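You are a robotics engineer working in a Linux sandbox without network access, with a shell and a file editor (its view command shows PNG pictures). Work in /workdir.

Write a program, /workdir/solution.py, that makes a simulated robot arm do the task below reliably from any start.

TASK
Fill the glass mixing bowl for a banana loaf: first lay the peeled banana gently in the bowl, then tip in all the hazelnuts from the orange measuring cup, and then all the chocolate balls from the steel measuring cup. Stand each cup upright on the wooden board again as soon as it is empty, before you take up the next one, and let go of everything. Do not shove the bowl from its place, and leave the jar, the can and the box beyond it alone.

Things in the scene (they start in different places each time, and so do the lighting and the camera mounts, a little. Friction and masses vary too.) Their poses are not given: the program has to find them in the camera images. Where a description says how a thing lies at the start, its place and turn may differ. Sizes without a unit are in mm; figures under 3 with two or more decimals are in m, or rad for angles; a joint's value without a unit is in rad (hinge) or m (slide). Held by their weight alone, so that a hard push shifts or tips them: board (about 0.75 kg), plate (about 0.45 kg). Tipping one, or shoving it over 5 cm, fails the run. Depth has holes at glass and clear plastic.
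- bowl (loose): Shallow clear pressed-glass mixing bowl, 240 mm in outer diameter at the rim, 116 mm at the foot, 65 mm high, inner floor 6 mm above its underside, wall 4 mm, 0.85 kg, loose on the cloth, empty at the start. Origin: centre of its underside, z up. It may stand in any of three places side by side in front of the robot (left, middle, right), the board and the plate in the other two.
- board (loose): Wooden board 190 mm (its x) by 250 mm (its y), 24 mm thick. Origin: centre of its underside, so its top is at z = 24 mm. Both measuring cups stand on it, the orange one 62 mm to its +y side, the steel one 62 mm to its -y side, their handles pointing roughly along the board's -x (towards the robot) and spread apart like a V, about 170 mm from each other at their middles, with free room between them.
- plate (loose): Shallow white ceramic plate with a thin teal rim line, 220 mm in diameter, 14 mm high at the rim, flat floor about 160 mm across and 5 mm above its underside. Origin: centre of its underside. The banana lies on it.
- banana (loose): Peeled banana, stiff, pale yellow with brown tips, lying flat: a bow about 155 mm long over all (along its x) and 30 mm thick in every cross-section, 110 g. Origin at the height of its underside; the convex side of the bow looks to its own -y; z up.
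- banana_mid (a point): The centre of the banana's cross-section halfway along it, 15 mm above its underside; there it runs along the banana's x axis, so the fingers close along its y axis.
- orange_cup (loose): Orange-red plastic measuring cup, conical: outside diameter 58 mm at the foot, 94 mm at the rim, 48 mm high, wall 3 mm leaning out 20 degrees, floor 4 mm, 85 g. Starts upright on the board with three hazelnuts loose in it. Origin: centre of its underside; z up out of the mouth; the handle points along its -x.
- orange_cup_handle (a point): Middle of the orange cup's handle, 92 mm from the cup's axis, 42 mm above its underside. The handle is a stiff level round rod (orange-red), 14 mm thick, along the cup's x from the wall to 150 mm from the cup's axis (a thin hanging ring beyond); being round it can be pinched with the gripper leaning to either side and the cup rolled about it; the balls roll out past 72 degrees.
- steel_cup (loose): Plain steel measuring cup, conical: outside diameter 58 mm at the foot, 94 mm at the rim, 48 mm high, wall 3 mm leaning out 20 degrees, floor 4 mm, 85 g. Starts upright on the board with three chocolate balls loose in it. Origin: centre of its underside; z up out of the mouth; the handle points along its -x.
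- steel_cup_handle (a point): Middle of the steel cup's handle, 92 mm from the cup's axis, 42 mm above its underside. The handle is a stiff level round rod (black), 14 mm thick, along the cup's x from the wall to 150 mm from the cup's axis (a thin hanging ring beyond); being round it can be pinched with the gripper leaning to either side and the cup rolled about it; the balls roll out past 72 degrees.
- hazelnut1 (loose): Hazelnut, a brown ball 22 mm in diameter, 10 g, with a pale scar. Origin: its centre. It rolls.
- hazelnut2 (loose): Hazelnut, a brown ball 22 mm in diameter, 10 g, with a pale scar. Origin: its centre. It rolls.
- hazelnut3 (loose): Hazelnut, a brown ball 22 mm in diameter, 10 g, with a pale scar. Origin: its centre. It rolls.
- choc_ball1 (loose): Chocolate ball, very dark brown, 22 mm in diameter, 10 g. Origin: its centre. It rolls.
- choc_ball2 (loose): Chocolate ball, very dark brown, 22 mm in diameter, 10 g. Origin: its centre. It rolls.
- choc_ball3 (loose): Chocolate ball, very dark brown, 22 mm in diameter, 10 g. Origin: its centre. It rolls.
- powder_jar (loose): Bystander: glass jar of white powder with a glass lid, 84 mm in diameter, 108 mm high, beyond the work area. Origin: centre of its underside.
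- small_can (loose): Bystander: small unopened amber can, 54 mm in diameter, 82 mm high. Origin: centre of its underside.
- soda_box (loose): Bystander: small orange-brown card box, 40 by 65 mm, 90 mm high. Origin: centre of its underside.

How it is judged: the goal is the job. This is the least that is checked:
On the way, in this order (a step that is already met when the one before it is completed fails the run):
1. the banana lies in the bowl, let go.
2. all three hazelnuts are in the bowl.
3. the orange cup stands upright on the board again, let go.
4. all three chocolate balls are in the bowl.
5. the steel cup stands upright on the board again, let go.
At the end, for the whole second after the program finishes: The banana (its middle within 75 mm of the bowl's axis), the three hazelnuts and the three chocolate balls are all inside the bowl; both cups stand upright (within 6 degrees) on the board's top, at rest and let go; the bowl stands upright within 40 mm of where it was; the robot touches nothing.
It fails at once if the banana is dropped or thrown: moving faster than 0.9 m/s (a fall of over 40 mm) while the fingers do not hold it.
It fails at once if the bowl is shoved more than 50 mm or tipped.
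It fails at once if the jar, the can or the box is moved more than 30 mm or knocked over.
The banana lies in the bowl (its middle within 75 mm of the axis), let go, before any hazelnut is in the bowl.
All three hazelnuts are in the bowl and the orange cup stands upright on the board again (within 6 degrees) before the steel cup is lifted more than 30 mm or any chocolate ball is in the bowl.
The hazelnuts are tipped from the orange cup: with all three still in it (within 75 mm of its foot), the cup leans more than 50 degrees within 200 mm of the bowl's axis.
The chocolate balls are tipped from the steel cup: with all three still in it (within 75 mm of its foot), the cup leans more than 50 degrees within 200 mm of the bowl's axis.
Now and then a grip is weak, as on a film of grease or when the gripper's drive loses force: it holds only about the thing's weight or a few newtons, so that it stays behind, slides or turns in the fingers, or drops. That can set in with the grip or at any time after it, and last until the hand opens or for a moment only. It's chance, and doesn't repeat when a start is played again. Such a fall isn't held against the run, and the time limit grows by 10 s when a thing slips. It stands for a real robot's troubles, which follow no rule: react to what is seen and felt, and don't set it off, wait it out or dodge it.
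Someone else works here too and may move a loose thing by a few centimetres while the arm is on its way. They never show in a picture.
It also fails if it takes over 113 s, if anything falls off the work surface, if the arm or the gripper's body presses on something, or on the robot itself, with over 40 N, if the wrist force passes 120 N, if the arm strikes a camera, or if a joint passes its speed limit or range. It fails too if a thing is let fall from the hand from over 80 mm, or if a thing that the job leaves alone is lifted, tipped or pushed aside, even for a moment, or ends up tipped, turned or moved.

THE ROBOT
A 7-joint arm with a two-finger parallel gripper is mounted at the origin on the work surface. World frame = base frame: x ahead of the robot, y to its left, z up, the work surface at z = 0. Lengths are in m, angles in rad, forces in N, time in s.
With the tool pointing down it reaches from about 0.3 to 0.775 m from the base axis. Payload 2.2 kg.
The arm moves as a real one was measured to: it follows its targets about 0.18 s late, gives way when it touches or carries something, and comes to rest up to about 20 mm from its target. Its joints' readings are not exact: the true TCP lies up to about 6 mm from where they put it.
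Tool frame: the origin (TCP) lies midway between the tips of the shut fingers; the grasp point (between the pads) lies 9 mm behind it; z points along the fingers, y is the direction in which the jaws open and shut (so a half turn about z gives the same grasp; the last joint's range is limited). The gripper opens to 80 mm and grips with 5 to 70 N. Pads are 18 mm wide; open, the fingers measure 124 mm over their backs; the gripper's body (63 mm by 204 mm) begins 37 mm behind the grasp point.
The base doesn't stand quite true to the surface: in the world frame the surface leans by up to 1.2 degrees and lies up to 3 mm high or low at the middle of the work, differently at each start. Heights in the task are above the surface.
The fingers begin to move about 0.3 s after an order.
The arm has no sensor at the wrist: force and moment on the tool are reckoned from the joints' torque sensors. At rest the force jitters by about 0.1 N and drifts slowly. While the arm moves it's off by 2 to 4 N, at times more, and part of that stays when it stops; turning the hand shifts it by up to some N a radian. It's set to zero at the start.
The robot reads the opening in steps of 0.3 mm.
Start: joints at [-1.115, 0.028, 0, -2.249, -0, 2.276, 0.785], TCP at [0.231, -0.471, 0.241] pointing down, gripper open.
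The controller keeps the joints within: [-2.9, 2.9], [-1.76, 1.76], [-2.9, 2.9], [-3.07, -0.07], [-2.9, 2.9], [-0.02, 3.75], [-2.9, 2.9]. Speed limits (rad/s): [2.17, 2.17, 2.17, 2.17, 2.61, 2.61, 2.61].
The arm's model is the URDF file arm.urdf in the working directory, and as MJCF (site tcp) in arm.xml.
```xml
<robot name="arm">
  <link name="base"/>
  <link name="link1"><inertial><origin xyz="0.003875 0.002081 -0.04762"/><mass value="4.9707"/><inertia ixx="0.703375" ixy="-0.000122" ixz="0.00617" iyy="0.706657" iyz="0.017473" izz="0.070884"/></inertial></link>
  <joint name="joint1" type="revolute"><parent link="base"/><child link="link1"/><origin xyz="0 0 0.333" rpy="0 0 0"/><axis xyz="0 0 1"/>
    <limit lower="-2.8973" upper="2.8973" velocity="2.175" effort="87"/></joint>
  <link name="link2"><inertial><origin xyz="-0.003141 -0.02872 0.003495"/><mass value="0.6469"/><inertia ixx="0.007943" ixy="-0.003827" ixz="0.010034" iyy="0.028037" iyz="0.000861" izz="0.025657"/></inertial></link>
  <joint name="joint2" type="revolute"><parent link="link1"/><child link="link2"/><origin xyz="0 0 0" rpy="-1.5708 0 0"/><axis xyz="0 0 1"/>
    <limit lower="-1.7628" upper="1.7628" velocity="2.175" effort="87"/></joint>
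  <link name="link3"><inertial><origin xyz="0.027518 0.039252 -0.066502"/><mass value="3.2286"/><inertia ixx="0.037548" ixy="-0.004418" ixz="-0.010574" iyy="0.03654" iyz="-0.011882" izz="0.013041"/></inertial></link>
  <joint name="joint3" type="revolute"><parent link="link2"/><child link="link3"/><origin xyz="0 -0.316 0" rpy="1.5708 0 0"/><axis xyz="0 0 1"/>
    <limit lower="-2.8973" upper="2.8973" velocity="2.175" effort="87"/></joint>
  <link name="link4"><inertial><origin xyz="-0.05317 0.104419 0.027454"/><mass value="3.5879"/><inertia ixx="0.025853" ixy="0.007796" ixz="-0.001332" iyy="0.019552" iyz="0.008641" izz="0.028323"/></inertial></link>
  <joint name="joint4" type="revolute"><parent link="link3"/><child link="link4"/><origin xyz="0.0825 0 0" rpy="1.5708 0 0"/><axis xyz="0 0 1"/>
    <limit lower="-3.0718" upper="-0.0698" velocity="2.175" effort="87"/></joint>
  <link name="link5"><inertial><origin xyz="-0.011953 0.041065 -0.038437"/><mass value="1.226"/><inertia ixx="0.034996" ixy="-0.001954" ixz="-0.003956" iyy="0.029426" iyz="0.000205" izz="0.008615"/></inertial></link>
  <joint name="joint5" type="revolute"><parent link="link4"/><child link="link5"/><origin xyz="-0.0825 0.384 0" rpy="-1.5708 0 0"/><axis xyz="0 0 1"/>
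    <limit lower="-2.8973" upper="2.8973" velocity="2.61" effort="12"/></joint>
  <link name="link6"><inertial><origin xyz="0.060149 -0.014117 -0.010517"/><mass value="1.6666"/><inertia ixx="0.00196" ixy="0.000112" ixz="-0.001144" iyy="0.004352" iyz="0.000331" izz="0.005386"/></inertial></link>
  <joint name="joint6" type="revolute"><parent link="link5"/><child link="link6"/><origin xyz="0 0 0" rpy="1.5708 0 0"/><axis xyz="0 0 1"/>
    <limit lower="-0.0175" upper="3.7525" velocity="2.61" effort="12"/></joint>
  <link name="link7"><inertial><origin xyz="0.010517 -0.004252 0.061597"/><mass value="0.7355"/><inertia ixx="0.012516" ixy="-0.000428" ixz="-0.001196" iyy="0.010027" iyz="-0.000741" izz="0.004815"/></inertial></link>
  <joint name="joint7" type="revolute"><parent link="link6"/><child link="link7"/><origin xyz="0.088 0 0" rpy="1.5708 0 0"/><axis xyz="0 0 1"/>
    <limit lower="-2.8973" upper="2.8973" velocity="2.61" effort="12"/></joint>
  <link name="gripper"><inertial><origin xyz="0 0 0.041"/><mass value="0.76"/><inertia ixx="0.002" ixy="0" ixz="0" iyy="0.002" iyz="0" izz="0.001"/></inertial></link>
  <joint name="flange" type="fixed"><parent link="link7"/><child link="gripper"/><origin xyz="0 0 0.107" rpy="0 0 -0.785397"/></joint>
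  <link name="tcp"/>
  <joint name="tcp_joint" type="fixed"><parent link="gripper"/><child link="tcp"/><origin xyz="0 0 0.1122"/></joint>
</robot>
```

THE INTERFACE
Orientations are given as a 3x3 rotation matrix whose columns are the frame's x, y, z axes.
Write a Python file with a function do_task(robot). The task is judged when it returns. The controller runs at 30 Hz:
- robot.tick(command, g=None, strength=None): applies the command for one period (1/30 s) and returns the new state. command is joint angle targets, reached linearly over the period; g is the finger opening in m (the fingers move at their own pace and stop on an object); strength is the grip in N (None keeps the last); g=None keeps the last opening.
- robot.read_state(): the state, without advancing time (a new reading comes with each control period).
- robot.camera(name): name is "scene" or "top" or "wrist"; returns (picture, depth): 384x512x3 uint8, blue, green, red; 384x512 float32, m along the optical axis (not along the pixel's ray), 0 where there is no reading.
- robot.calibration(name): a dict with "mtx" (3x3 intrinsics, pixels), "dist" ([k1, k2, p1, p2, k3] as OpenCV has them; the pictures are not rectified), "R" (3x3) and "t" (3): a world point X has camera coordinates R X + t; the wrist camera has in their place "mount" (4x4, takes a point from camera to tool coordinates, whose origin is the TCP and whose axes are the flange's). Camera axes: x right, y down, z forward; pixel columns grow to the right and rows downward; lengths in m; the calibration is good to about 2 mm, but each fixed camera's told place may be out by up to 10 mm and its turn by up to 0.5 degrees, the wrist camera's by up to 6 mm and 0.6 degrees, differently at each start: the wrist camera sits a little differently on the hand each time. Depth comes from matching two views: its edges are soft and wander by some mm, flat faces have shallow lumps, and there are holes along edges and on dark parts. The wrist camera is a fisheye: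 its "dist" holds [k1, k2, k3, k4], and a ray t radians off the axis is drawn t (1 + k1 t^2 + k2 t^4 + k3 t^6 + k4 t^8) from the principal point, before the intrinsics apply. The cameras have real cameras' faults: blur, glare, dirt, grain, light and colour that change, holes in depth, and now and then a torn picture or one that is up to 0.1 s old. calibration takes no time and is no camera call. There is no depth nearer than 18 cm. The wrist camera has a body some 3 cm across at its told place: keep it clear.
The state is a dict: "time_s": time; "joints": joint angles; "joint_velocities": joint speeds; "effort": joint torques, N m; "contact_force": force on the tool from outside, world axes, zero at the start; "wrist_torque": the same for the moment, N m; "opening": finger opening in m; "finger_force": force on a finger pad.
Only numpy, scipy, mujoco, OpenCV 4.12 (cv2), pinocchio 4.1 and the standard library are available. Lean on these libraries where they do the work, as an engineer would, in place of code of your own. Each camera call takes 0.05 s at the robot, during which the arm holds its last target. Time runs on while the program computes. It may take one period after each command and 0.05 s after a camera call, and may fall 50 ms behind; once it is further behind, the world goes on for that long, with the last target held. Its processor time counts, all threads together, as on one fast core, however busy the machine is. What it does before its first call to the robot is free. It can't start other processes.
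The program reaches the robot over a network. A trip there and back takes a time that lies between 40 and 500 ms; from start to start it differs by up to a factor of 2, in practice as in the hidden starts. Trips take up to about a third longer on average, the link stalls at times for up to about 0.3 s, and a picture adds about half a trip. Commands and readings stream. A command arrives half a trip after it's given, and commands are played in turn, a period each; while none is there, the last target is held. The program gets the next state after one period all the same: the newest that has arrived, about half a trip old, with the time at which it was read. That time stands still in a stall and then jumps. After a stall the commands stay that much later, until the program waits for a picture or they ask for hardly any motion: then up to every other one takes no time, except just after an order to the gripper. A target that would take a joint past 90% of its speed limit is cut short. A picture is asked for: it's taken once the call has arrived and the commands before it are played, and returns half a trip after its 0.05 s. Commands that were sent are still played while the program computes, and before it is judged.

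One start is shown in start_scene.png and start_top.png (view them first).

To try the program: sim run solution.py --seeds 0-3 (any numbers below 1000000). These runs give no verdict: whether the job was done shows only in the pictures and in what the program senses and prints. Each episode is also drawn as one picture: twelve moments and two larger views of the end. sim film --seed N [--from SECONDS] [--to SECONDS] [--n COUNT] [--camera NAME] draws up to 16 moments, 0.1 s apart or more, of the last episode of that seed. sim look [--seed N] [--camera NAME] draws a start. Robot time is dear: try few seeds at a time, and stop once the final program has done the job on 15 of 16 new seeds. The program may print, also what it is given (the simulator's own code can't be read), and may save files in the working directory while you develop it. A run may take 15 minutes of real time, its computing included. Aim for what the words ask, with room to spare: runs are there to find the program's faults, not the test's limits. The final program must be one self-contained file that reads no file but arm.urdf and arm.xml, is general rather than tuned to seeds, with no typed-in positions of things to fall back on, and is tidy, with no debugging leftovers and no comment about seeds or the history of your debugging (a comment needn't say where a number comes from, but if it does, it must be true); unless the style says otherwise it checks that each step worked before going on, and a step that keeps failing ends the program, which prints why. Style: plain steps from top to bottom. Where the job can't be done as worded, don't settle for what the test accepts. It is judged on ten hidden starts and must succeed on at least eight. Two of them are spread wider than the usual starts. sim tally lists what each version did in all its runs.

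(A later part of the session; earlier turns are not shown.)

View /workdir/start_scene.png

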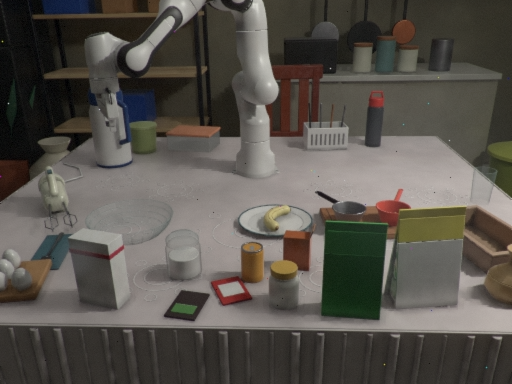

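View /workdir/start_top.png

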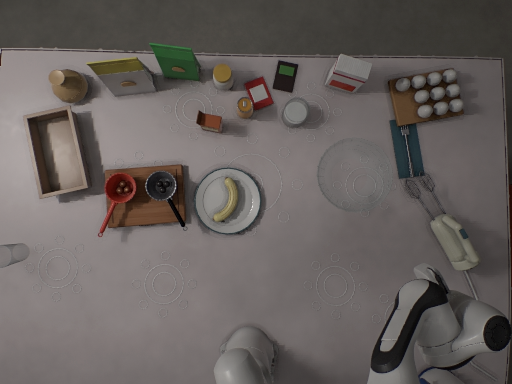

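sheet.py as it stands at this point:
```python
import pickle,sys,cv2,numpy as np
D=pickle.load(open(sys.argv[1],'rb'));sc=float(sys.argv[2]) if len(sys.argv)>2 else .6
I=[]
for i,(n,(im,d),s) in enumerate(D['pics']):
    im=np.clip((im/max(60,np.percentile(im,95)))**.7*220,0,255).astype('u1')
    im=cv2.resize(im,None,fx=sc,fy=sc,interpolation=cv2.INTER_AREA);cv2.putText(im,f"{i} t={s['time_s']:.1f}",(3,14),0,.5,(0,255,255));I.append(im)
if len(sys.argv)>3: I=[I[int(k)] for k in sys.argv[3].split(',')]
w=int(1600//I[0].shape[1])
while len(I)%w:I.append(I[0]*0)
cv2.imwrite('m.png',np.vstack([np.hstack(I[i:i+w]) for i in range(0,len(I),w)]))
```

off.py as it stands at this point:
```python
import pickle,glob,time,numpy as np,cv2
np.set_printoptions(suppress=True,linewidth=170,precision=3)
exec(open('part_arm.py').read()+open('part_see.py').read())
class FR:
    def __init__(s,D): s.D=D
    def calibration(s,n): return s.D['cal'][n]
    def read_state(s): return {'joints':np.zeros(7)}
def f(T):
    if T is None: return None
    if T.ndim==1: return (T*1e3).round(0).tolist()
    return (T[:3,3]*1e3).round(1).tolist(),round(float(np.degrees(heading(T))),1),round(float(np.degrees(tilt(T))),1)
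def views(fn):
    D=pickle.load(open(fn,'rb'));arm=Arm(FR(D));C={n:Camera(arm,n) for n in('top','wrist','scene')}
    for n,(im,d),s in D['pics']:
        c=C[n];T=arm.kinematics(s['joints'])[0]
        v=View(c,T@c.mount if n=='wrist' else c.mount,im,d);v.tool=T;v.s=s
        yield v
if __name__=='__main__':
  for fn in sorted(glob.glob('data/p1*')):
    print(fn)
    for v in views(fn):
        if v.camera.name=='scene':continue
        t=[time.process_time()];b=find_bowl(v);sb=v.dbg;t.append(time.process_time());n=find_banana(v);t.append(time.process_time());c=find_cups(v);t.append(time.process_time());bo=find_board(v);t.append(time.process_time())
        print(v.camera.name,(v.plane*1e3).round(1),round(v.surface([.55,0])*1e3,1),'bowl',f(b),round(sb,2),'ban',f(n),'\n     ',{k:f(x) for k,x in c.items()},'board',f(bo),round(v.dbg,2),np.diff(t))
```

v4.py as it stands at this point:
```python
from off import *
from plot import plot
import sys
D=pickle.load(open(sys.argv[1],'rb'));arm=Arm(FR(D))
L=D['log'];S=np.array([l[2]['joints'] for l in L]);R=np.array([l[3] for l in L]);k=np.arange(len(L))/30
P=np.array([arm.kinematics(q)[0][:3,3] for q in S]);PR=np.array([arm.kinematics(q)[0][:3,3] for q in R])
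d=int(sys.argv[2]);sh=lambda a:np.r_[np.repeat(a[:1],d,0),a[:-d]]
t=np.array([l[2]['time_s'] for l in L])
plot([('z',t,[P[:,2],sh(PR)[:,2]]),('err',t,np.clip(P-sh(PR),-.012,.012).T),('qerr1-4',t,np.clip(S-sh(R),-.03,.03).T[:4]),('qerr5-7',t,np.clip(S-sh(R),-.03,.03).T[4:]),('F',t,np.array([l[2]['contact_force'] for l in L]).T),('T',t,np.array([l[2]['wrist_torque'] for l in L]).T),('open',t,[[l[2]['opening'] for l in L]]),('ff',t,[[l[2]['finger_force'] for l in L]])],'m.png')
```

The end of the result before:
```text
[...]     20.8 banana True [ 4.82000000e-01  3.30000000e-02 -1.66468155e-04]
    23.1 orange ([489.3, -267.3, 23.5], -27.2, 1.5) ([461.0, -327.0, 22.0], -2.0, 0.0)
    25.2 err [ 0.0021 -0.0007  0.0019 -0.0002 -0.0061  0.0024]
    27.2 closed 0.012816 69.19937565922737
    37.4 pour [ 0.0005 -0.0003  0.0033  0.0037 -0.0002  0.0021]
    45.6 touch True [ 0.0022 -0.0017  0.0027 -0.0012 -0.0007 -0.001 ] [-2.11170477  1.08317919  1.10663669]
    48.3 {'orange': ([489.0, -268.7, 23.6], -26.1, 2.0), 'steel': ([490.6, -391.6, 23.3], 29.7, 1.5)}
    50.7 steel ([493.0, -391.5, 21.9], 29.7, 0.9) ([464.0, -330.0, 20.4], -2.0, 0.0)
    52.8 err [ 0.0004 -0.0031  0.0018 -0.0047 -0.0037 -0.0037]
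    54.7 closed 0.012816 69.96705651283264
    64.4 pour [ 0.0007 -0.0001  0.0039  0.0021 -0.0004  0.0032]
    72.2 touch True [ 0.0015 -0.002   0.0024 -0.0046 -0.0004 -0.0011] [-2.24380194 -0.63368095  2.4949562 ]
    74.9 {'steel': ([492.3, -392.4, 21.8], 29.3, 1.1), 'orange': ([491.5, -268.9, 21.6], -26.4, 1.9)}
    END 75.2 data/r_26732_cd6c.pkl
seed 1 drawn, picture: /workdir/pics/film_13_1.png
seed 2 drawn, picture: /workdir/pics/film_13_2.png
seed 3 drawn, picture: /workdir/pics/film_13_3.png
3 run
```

```bash
cd /workdir; python3 sheet.py data/r_26735_8aaf.pkl 0.62; cp m.png m0.png;  python3 sheet.py data/r_26732_3205.pkl 0.62
```

View /workdir/m0.png

View /workdir/m.png

View /workdir/pics/film_13_3.png

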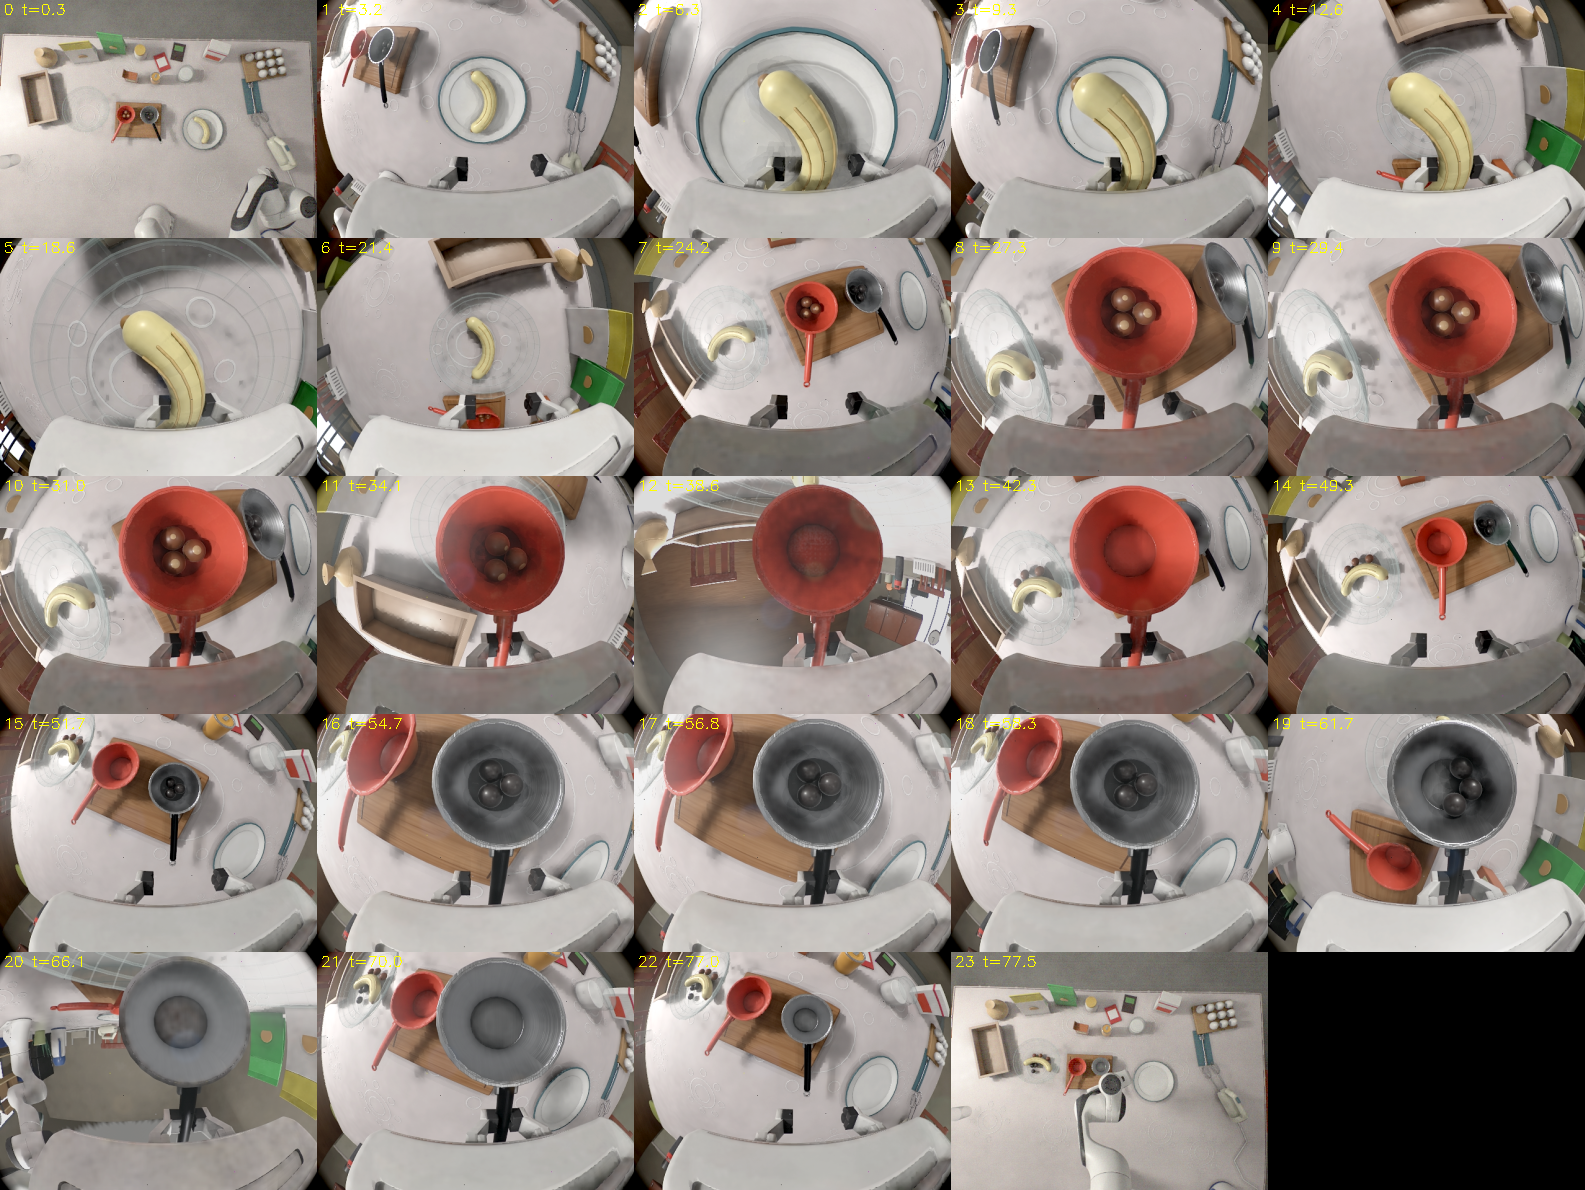

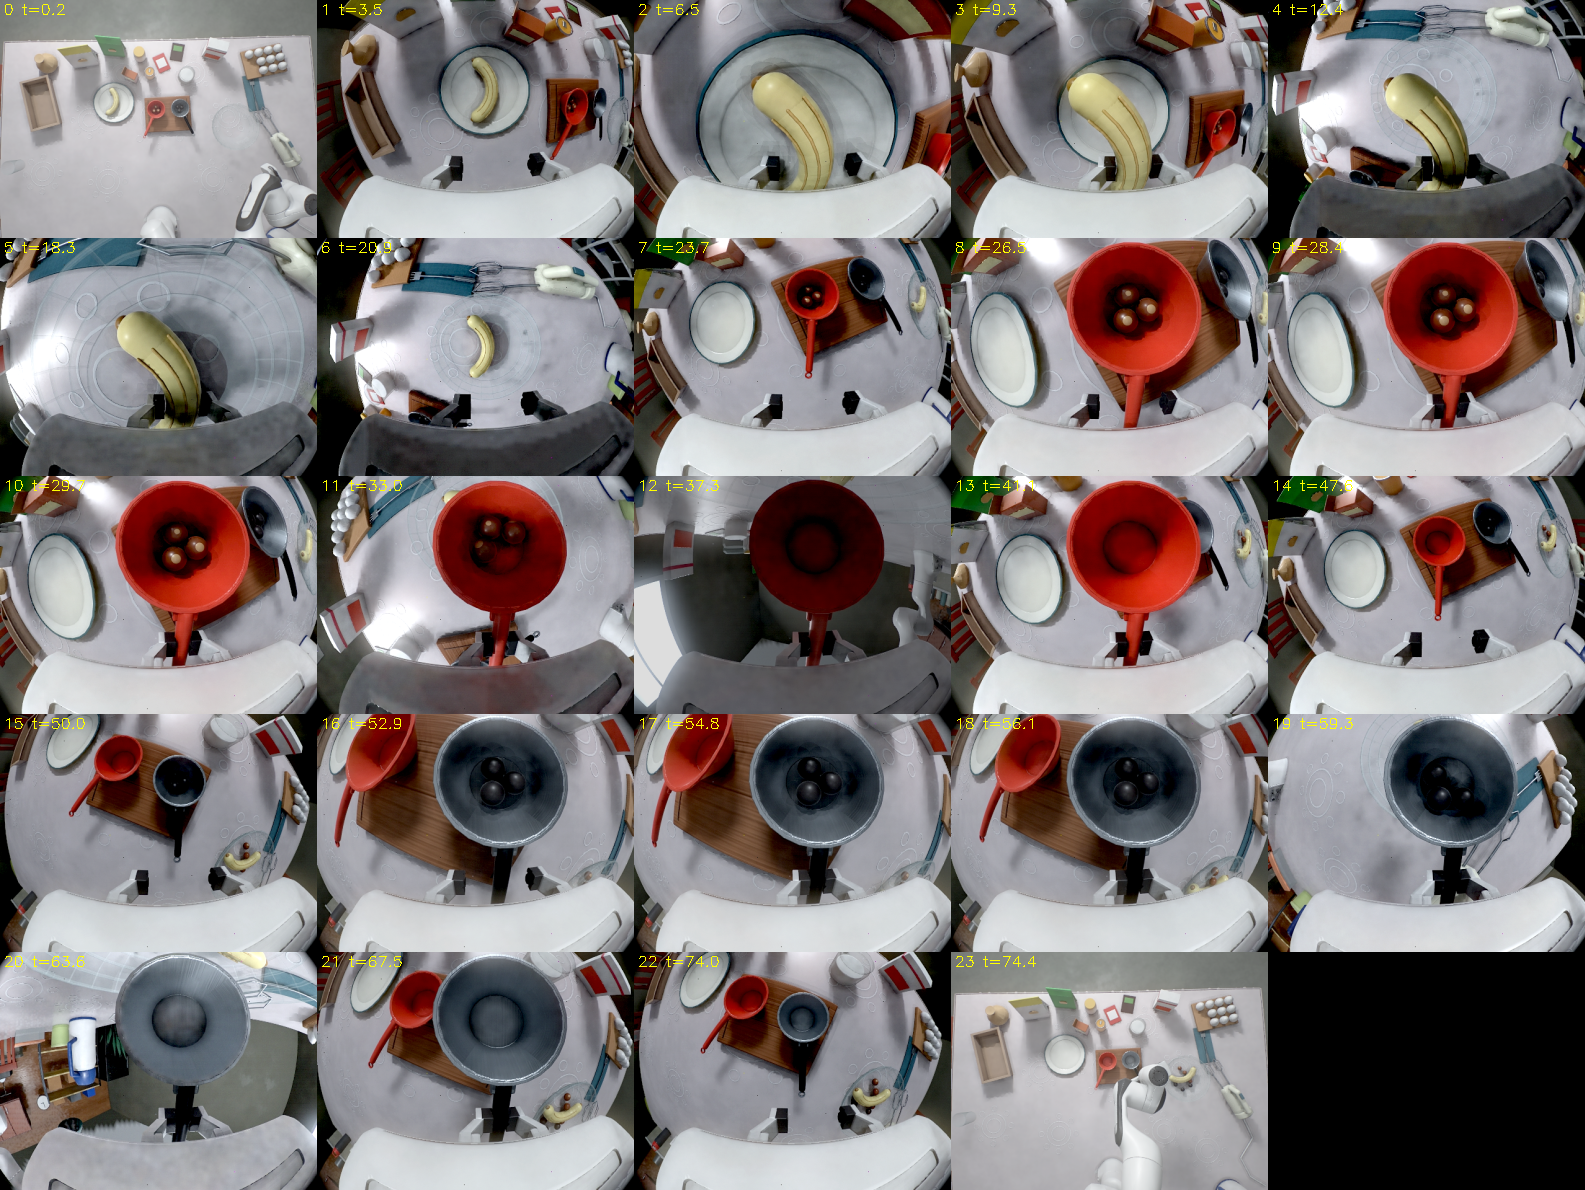

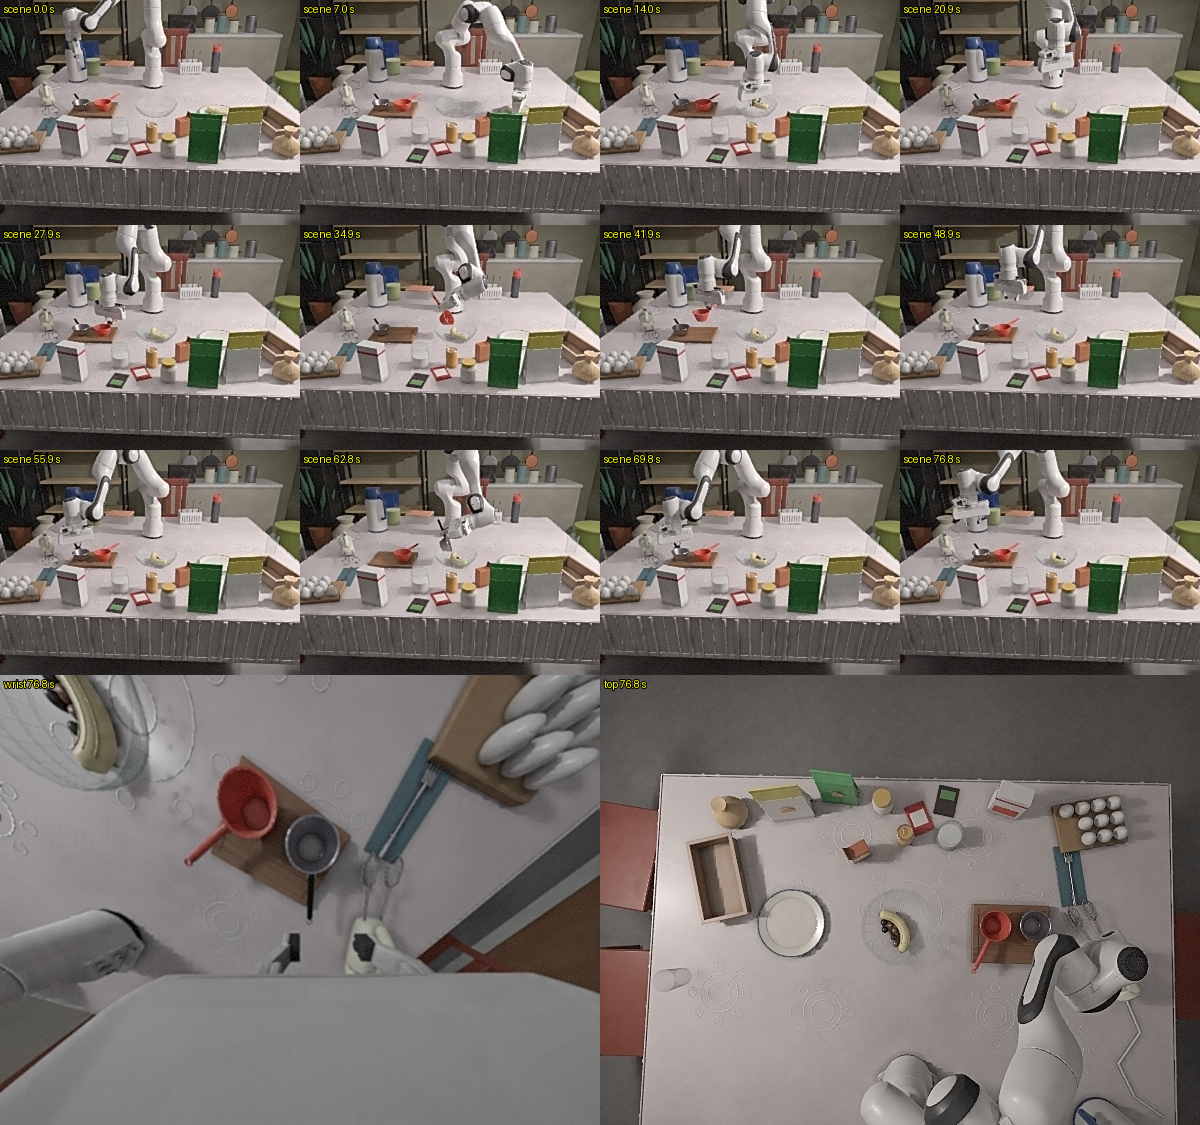

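```bash
cd /workdir; cat > v6.py <<'E'
from off import *
D=pickle.load(open('data/r_26732_cd6c.pkl','rb'));arm=Arm(FR(D));c=Camera(arm,'top')
im,d=D['pics'][0][1];X=transform(c.mount,c.rays*d[...,None]);v=View(c,c.mount,im,d);H=X[...,2]-v.surface(X)
h=cv2.applyColorMap(np.clip(H/.25*255,0,255).astype('u1'),cv2.COLORMAP_JET);h[d==0]=0
for name,(a,b,e,f_) in dict(mixer=(210,275,435,490),bag=(60,100,95,155),green=(45,85,165,215),crate=(110,200,40,110),box=(55,95,335,385)).items():
    x=X[a:b,e:f_][d[a:b,e:f_]>0];hh=H[a:b,e:f_][d[a:b,e:f_]>0];m=hh>.06
    print(name,np.percentile(hh,99),x[m].min(0),x[m].max(0))
ims=[]
for fn in['data/r_26732_cd6c.pkl','data/r_26732_3205.pkl','data/r_26735_8aaf.pkl']:
    D=pickle.load(open(fn,'rb'));arm=Arm(FR(D));c=Camera(arm,'top');v=View(c,c.mount,*D['pics'][-1][1]);b=find_bowl(v);u=c.project(transform(np.linalg.inv(c.mount),b)).astype(int)
    ims.append(cv2.resize(v.picture[u[1]-42:u[1]+42,u[0]-42:u[0]+42],(384,384),interpolation=cv2.INTER_NEAREST))
    L=D['log'];ff=np.array([l[2]['finger_force'] for l in L]);op=np.array([l[2]['opening'] for l in L])
    m=abs(op-.0128)<.001;print(np.percentile(ff[m],[0,1,2,5,50,100]),np.unique(op[m]));m=(abs(op-.031)<.002);print(np.percentile(ff[m],[0,1,2,5,10,50,100]),np.unique(op[m]))
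cv2.imwrite('m.png',np.hstack([h]+ims))
E
python3 v6.py; python3 v4.py data/r_26732_cd6c.pkl 13;cp m.png m0.png; python3 v6.py >/dev/null
```

View /workdir/m.png

View /workdir/m0.png

```text
mixer 0.36215716670262177 [ 0.268 -0.715  0.057] [ 0.438 -0.417  0.375]
bag 0.21262386890766094 [0.826 0.326 0.066] [0.913 0.551 0.225]
green 0.20019352800590404 [0.85  0.175 0.067] [0.954 0.324 0.212]
crate 0.0643283814879414 [0.478 0.512 0.061] [0.755 0.711 0.072]
box 0.16415485678301 [ 0.84  -0.368  0.067] [ 0.92  -0.251  0.176]
[ 0.009 69.199 69.201 69.206 69.215 69.986] [0.013 0.013 0.014]
[ 0.     0.    23.955 23.961 23.979 23.98  24.307] [0.029 0.03  0.031 0.032 0.032]
[ 0.99  69.958 69.959 69.959 69.962 70.001] [0.013 0.014]
[ 0.     2.181 23.865 23.866 23.868 23.868 24.231] [0.03  0.031 0.031 0.032 0.033]
[23.997 68.612 68.613 68.626 69.043 69.07 ] [0.013 0.013 0.014]
[ 0.     0.    23.946 23.953 23.953 23.954 24.029] [0.029 0.032 0.032 0.033]
```

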